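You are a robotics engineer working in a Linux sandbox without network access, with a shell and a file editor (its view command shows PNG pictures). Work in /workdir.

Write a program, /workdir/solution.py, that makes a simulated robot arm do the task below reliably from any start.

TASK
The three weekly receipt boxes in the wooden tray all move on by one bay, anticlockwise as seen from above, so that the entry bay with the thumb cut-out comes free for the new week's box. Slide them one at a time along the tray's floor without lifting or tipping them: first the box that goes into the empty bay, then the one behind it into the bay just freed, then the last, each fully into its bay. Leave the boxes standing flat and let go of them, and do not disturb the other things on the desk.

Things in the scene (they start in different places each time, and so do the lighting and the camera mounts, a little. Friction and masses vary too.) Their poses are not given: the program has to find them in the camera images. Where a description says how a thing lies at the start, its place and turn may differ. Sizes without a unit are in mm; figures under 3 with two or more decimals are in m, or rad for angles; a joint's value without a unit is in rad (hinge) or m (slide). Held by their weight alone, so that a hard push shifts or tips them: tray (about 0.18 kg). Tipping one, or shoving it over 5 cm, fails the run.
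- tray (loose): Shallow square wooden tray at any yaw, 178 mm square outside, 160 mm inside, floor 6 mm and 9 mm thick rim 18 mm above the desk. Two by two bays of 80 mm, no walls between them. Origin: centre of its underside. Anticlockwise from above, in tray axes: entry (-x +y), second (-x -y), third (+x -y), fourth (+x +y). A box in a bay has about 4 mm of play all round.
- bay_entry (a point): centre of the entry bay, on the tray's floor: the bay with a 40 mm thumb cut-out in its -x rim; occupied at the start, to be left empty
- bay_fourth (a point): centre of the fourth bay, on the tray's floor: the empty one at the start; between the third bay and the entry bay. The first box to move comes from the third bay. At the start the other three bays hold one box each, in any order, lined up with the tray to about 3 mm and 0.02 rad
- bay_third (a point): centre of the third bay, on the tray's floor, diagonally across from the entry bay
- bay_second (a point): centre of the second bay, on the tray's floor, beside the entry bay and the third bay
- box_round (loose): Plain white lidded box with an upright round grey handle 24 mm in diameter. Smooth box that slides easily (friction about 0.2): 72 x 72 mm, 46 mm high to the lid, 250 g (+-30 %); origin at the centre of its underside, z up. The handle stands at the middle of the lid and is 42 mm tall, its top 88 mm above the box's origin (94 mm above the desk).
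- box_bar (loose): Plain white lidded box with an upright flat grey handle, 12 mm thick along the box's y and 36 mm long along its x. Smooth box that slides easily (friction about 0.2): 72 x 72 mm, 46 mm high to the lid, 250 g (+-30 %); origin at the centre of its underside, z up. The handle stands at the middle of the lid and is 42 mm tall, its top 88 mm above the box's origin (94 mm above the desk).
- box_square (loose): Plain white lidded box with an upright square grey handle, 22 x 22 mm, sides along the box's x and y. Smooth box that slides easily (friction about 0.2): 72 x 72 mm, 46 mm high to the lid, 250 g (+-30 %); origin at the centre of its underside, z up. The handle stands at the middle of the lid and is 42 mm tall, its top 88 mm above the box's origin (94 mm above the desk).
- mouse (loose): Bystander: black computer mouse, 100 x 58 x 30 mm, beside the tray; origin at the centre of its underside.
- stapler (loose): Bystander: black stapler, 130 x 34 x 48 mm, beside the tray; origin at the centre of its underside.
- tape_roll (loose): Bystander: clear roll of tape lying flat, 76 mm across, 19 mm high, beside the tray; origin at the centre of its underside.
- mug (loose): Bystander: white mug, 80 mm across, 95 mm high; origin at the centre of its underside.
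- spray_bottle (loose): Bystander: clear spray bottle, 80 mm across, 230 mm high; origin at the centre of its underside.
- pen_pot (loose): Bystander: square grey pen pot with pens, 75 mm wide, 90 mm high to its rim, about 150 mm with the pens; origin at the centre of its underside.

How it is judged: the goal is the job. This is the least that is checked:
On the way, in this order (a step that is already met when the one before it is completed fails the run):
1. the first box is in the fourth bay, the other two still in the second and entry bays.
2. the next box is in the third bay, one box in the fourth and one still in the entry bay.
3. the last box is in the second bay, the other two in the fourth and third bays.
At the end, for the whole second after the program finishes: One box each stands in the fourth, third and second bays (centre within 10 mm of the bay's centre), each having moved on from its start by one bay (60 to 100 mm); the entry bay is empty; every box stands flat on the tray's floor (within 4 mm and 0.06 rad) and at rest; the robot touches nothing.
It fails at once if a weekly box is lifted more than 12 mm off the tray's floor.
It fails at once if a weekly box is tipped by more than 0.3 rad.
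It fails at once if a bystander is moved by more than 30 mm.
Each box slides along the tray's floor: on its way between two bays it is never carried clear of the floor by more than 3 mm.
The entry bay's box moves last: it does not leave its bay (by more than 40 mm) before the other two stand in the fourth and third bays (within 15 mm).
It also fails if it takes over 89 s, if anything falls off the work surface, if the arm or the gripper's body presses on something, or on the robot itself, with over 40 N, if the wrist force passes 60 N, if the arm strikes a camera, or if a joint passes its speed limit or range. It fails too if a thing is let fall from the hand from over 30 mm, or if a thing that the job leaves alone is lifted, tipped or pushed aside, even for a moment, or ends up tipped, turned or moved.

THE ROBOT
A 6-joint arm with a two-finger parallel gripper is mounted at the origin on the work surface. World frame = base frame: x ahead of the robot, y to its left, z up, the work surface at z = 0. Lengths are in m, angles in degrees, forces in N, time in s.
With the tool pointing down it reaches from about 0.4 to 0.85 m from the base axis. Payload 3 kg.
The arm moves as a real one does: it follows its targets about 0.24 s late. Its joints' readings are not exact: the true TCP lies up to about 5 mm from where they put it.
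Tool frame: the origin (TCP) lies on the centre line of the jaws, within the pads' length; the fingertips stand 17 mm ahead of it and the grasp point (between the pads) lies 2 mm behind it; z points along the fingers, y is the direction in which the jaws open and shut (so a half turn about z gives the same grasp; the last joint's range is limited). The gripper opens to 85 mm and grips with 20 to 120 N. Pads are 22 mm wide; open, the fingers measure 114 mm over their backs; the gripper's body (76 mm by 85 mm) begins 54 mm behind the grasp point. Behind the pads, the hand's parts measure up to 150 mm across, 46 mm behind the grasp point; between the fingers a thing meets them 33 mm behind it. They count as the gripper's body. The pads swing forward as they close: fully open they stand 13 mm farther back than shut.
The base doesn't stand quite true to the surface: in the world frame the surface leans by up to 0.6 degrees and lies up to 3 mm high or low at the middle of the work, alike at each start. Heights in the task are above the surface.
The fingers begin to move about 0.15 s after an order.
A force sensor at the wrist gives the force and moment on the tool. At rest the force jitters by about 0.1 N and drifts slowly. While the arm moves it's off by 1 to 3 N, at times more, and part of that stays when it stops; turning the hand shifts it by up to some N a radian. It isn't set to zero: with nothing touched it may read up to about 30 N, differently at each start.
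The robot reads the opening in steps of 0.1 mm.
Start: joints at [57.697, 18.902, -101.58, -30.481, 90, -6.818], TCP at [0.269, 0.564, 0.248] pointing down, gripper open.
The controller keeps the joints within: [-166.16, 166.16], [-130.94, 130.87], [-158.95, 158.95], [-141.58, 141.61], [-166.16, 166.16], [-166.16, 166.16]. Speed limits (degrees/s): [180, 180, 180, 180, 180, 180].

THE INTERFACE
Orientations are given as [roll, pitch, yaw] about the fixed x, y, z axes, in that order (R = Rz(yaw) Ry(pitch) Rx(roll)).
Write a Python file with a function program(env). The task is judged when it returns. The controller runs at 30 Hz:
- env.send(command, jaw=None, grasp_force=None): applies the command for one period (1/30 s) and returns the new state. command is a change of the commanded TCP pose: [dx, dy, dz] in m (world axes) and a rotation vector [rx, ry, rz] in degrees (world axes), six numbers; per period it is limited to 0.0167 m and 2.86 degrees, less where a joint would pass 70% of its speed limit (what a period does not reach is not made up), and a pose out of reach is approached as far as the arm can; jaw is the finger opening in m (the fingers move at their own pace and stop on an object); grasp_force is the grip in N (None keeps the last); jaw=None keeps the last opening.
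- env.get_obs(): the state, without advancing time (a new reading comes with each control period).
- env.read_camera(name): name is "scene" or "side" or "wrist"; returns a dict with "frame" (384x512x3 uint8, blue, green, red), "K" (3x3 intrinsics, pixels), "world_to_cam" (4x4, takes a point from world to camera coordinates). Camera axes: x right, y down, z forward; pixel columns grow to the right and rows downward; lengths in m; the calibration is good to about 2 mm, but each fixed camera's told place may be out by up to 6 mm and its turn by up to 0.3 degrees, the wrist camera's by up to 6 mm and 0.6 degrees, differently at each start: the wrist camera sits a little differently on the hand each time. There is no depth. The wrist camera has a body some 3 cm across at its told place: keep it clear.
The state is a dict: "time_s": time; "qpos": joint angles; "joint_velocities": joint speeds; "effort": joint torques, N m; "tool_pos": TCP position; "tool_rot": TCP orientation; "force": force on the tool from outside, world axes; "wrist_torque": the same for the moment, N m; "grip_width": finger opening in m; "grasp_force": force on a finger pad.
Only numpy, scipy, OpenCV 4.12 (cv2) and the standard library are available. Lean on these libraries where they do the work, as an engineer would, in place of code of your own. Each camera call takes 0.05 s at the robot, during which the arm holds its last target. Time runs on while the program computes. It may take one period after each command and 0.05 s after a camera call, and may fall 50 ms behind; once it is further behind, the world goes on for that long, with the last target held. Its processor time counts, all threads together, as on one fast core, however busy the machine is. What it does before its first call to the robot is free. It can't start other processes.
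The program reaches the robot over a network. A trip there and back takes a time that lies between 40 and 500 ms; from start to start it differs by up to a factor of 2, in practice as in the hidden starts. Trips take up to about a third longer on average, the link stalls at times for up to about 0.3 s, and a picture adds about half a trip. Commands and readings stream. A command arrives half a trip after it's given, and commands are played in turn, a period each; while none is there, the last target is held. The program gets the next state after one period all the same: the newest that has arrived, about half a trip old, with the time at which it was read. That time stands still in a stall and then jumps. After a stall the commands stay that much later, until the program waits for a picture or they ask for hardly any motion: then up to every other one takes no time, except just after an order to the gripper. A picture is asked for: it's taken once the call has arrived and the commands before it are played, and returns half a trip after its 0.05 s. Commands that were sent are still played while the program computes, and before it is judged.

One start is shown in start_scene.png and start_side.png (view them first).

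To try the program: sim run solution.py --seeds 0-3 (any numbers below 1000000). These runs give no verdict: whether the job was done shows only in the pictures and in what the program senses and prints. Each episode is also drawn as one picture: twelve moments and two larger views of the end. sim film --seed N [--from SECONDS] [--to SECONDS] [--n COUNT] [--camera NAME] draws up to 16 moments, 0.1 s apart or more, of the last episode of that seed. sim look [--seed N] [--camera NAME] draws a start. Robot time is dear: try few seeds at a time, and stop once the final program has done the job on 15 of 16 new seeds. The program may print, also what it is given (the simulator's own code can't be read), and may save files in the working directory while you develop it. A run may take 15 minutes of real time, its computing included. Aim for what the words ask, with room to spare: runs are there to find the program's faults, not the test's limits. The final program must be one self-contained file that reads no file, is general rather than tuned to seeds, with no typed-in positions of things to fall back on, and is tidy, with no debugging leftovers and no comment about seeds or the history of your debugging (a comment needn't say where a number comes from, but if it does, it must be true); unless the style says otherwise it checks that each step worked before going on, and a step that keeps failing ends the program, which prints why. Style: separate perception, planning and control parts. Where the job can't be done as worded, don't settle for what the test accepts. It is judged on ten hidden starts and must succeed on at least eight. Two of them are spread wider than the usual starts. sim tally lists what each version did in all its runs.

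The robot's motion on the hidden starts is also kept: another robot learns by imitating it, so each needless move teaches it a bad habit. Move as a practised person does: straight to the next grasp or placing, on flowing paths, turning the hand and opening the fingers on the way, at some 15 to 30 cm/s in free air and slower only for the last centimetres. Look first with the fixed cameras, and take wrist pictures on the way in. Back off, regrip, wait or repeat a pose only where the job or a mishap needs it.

View /workdir/start_scene.png

View /workdir/start_side.png

```bash
cd /workdir; ls -la; sim --help; sim run --help; sim look --help; sim film --help; python -V; nproc
```

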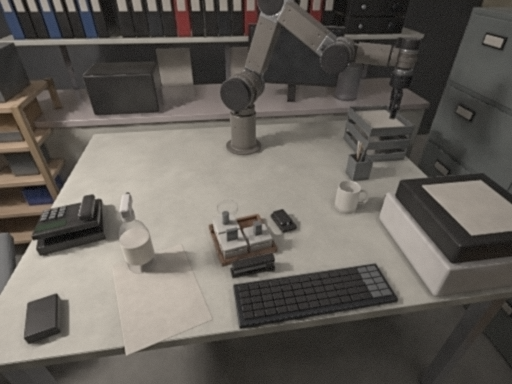

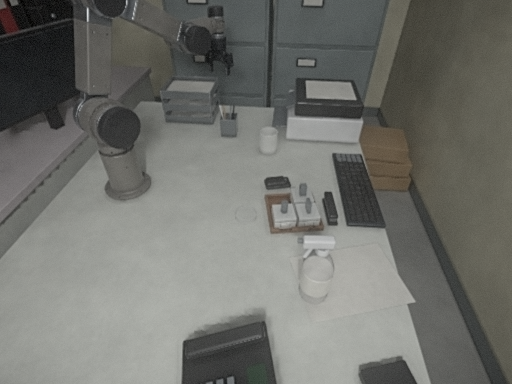

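```text
total 520
drwxr-xr-x  3 agent agent   4096 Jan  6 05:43 .
drwxr-xr-x 23 root  root    4096 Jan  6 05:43 ..
drwxr-xr-x  2 agent agent   4096 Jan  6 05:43 pics
-rw-r--r--  1 agent agent 259670 Jan  1  1970 start_scene.png
-rw-r--r--  1 agent agent 254213 Jan  1  1970 start_side.png
usage: sim [-h] {run,look,film,tally} ...

positional arguments:
  {run,look,film,tally}

options:
  -h, --help            show this help message and exit
usage: sim run [-h] [--seeds SEEDS] [--film] program

positional arguments:
  program

options:
  -h, --help     show this help message and exit
  --seeds SEEDS
  --film
usage: sim look [-h] [--seed SEED] [--camera CAMERA]

options:
  -h, --help       show this help message and exit
  --seed SEED
  --camera CAMERA
usage: sim film [-h] [--seed SEED] [--from START] [--to STOP] [--n N]
                [--camera CAMERA]

options:
  -h, --help       show this help message and exit
  --seed SEED
  --from START
  --to STOP
  --n N
  --camera CAMERA
Python 3.13.15
4
```

```bash
cd /workdir; mkdir -p data; cat > probe.py <<'E'
import numpy as np, pickle, time
def program(env):
    o=env.get_obs(); print(o)
    d={n:env.read_camera(n) for n in ("scene","side","wrist")}
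    np.set_printoptions(precision=4,suppress=True)
    for n in d: print(n,d[n]['K'],np.linalg.inv(d[n]['world_to_cam']),d[n].keys())
    d['obs']=env.get_obs(); print(d['obs']['time_s'])
    pickle.dump(d,open('/workdir/data/s_%d.pkl'%(int(abs(d['scene']['world_to_cam'][0,3])*1e6)),'wb'))
E
sim run probe.py --seeds 0; sim look --seed 1; sim look --seed 0 --camera wrist; ls pics data; sim tally
```

```text
seed 0: ran (3.37 s)
  peaks (forces smoothed over 0.04 s; joint_speed as a share of its limit): {'wrist_N': 0.03, 'joint_speed': 0.0}
  printed:
    {'time_s': 0.0, 'qpos': array([  57.68698343,   18.92955971, -101.60098349,  -30.46245181,
             90.00009128,   -6.81887199]), 'joint_velocities': array([ 0.07637694, -0.04675117, -0.17294266, -0.0546273 , -0.1323376 ,
           -0.01282848]), 'effort': array([ 3.07234893e-01, -4.96117314e+01,  2.80021055e+01, -5.63562790e+00,
            1.00099193e-02,  1.67846595e-03]), 'tool_pos': array([0.26891021, 0.56395173, 0.24773421]), 'tool_rot': array([-1.79991825e+02,  6.75988971e-02,  6.45058602e+01]), 'force': array([  3.70990034,   6.9149724 , -11.56883428]), 'wrist_torque': array([ 0.16035505, -0.21275073, -0.07433106]), 'grasp_force': 0.0, 'grip_width': 0.08534599999999999}
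    scene [[318.947    0.     261.5015]
     [  0.     318.947  196.4686]
     [  0.       0.       1.    ]] [[ 0.1829  0.6169 -0.7655  1.3471]
     [ 0.9831 -0.1065  0.1491 -0.1504]
     [ 0.0104 -0.7798 -0.6259  0.7483]
     [ 0.      0.      0.      1.    ]] dict_keys(['frame', 'K', 'world_to_cam'])
    side [[306.8769   0.     254.748 ]
     [  0.     306.8769 187.1407]
     [  0.       0.       1.    ]] [[ 0.9925  0.0879 -0.0849  0.5834]
     [ 0.121  -0.6088  0.784  -0.8854]
     [ 0.0172 -0.7884 -0.6149  0.7377]
     [ 0.      0.      0.      1.    ]] dict_keys(['frame', 'K', 'world_to_cam'])
    wrist [[413.1364   0.     259.6203]
     [  0.     413.1364 194.3474]
     [  0.       0.       1.    ]] [[ 0.9027 -0.4093 -0.1329  0.2944]
     [-0.4303 -0.8592 -0.2767  0.6389]
     [-0.0009  0.3069 -0.9517  0.374 ]
     [ 0.      0.      0.      1.    ]] dict_keys(['frame', 'K', 'world_to_cam'])
    1.8667
1 run
picture: /workdir/pics/look_1.png
picture: /workdir/pics/look_2.png
data:
s_106297.pkl

pics:
look_1.png
look_2.png
version 1, probe.py: 1 runs, on seeds 0; peak wrist force 0 N, highest fall 0 mm, largest shift of a thing to be left alone 0 mm
The program as it stands hasn't run.
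```

View /workdir/pics/look_1.png

View /workdir/pics/look_2.png

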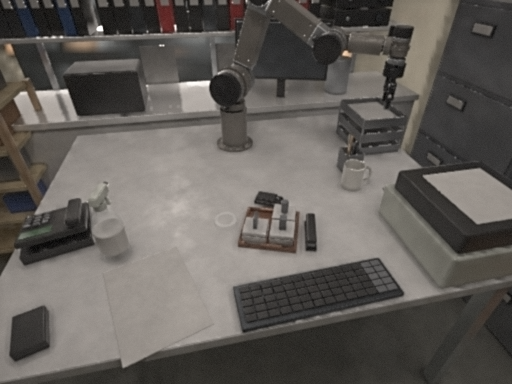

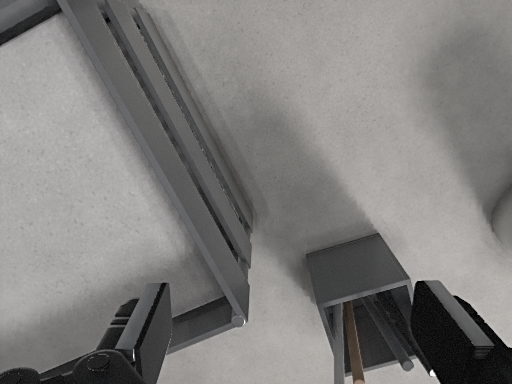

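```bash
cd /workdir; for s in 0 1 2 3 4 5 6 7 8 9 10 11; do for c in scene side; do f=$(sim look --seed $s --camera $c | awk '{print $2}'); cp $f data/look_${s}_$c.png; done; done
python -c "
import cv2,numpy as np
for c in ('scene','side'):
    ims=[cv2.imread(f'data/look_{s}_{c}.png') for s in range(12)]
    print(ims[0].shape)
    cv2.imwrite(f'data/m_{c}.png',np.vstack([np.hstack(ims[i*4:i*4+4]) for i in range(3)]))
"
```

View /workdir/data/m_scene.png

View /workdir/data/m_side.png

```text
(384, 512, 3)
(384, 512, 3)
```

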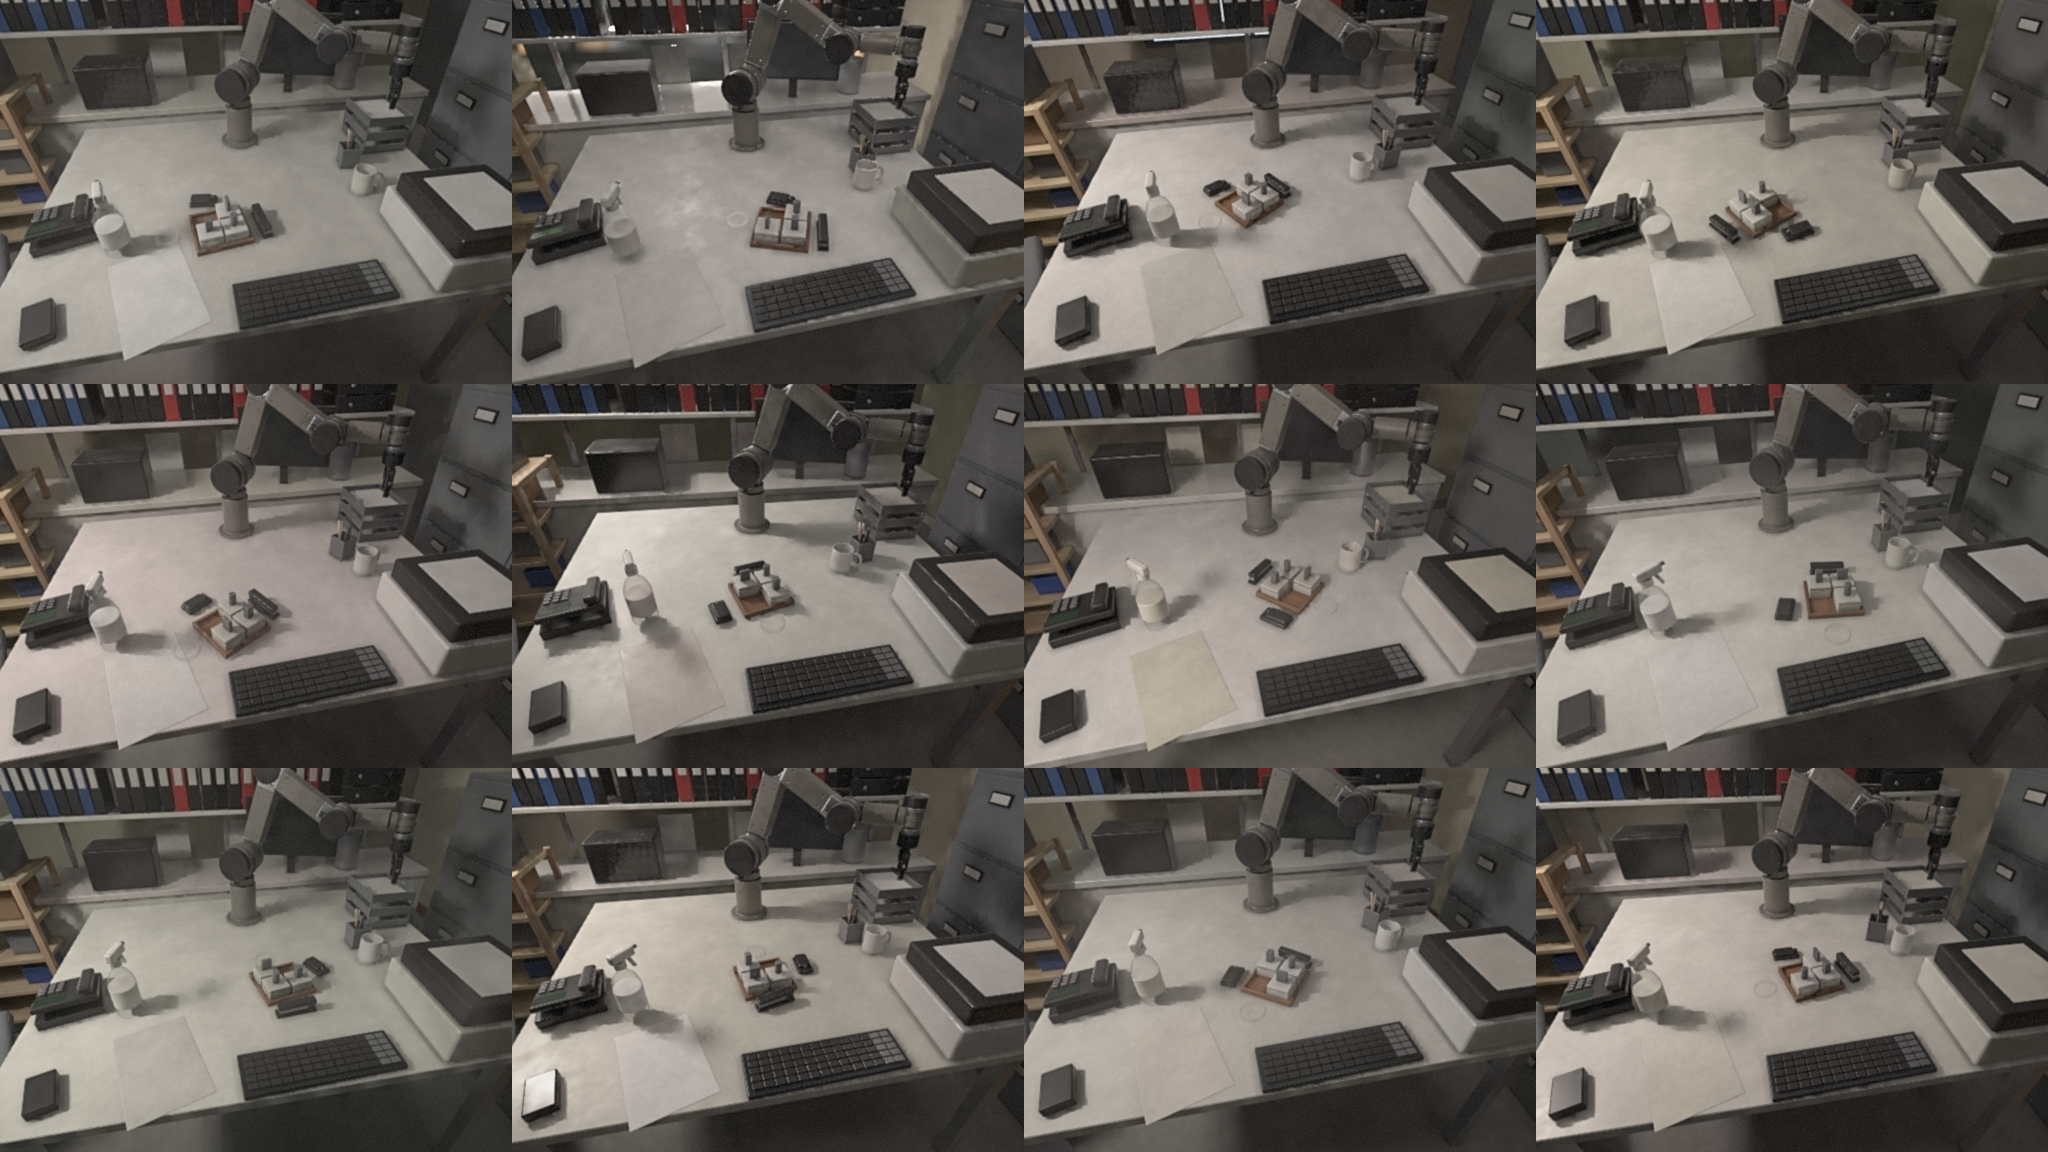

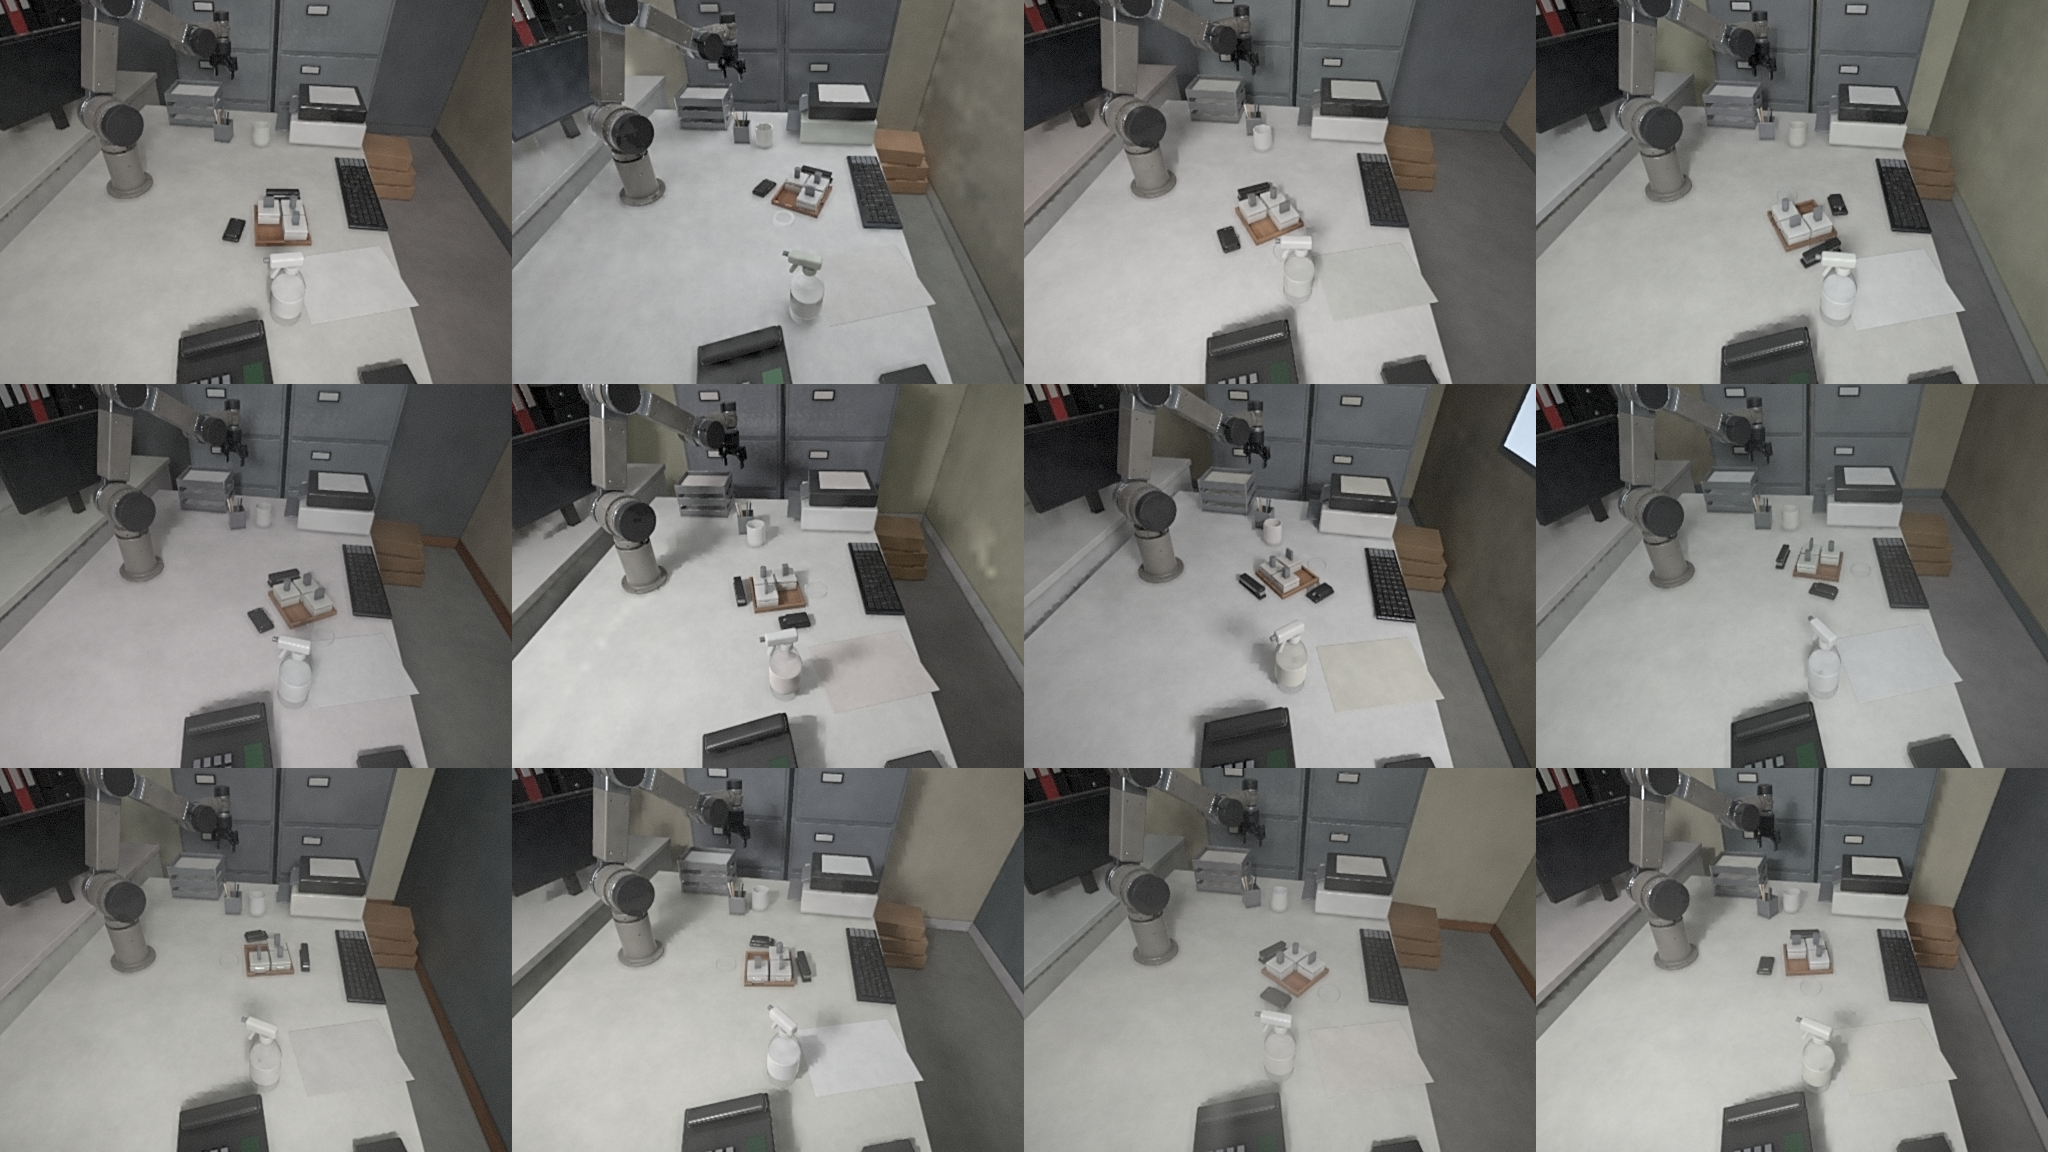

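```bash
cd /workdir; cat > coarse.py <<'E'
import numpy as np, cv2
from scipy.spatial.transform import Rotation as Rot
BAYS=np.array([[1,-1],[-1,-1],[-1,1],[1,1]])*0.04
def project(cam,P):
    T=cam['world_to_cam']; q=(P@T[:3,:3].T+T[:3,3])@cam['K'].T
    return q[...,:2]/q[...,2:]
def woodness(frame):
    b,g,r=cv2.split(cv2.GaussianBlur(frame,(0,0),0.7).astype(np.float32))
    w=(r-b)/(r+b+20)
    return np.clip((w-0.08)/0.10,0,1)*((r-g)>0.3*(r-b))*((g-b)>0.1*(r-b))
def block(c,h,z0,z1):
    return np.array([[c[0]+sx*h,c[1]+sy*h,z] for z in (z0,z1) for sx in(-1,1) for sy in(-1,1)])
def rough(cams):
    s=0.005; xs=np.arange(0.3,0.95,s); ys=np.arange(-0.5,0.5,s)
    G=np.stack([*np.meshgrid(xs,ys),np.full((len(ys),len(xs)),0.012)],-1)
    tot=1
    for c in cams:
        uv=project(c,G).astype(np.float32)
        tot=tot*cv2.blur(cv2.remap(woodness(c['frame']),uv,None,cv2.INTER_LINEAR),(41,41))
    i=np.unravel_index(cv2.GaussianBlur(tot,(0,0),4).argmax(),tot.shape)
    return G[i][:2]
def match(cams,xy):
    yaws=np.radians(np.arange(0,360,4)); sc=np.zeros((len(cams),len(yaws))); pos=np.zeros((len(cams),len(yaws),2))
    parts=[block((0,0),.089,0,.018)]+[block(b,.036,.006,.052) for b in BAYS[:3]]+[block(b,.011,.052,.094) for b in BAYS[:3]]
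    parts=np.array(parts)
    for k,c in enumerate(cams):
        W=woodness(c['frame']).astype(np.float32); u=project(c,np.r_[xy,0.012]); R=48; M=22
        roi=cv2.getRectSubPix(W,(2*(R+M)+1,)*2,tuple(u))
        for j,y in enumerate(yaws):
            P=project(c,Rot.from_euler('z',y).apply(parts.reshape(-1,3))+np.r_[xy,0]).reshape(-1,8,2)-u+R
            t=np.zeros((2*R+1,)*2,np.uint8)
            for n,p in enumerate(P): cv2.fillConvexPoly(t,cv2.convexHull(np.round(p*16).astype(np.int32)),255*(n==0),cv2.LINE_AA,4)
            r=cv2.matchTemplate(roi,t.astype(np.float32),cv2.TM_CCOEFF_NORMED)
            _,sc[k,j],_,l=cv2.minMaxLoc(r)
            T=np.linalg.inv(c['world_to_cam']); d=T[:3,:3]@np.linalg.solve(c['K'],np.r_[u+np.array(l)-M,1])
            pos[k,j]=(T[:3,3]+d*(0.012-T[2,3])/d[2])[:2]
    j=sc.sum(0).argmax()
    return pos[:,j],yaws[j],sc[:,j],sc.mean(0)
E
python -c "
from coarse import *; import pickle,glob,time
d=pickle.load(open(glob.glob('data/s_*')[0],'rb')); cams=[d['scene'],d['side']]
t=time.time();xy=rough(cams);print(xy,match(cams,xy),time.time()-t)
ims=[cv2.imread(f'data/look_{s}_{c}.png')[130:290,170:370] for c in ('scene','side') for s in range(12)]
ims=[np.hstack([i,cv2.cvtColor((woodness(i)*255).astype(np.uint8),8)]) for i in ims]
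cv2.imwrite('data/m.png',np.vstack([np.hstack(ims[i*4:i*4+4]) for i in range(6)]))
"
```

View /workdir/data/m.png

```text
[ 0.59 -0.16] (array([[ 0.57466285, -0.13924172],
       [ 0.59532474, -0.13555487]]), np.float64(3.351032163829113), array([0.81733924, 0.90241426]), array([0.39879532, 0.43397106, 0.45561393, 0.43048161, 0.36676328,
       0.30640338, 0.2730905 , 0.26188795, 0.25281025, 0.24151851,
       0.23247617, 0.22227798, 0.22855642, 0.23868737, 0.25099626,
       0.26314496, 0.27437578, 0.28863299, 0.30711719, 0.33185002,
       0.35250176, 0.38073732, 0.41021873, 0.44851179, 0.46514885,
       0.48097357, 0.47407745, 0.46702889, 0.45127615, 0.44183056,
       0.43165411, 0.42248519, 0.41611035, 0.41289604, 0.41098286,
       0.41190143, 0.41972403, 0.42925042, 0.43805033, 0.44803508,
       0.46274087, 0.48311734, 0.50881392, 0.54495373, 0.60057102,
       0.68665466, 0.78654346, 0.85371125, 0.85987675, 0.81046602,
       0.7390413 , 0.67387229, 0.60914385, 0.57193278, 0.54966244,
       0.53190583, 0.51959488, 0.50922047, 0.49952583, 0.4906912 ,
       0.48056154, 0.46960191, 0.46359748, 0.46804245, 0.47692864,
       0.48419523, 0.49138586, 0.52048962, 0.54853082, 0.5633063 ,
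       0.55087849, 0.51208521, 0.46881714, 0.43028559, 0.40019801,
       0.37339754, 0.35165559, 0.33605886, 0.33050588, 0.32727052,
       0.32751431, 0.32775301, 0.32551986, 0.32149139, 0.31927928,
       0.32017644, 0.32960139, 0.34420906, 0.35826185, 0.37265381])) 0.21287250518798828
```

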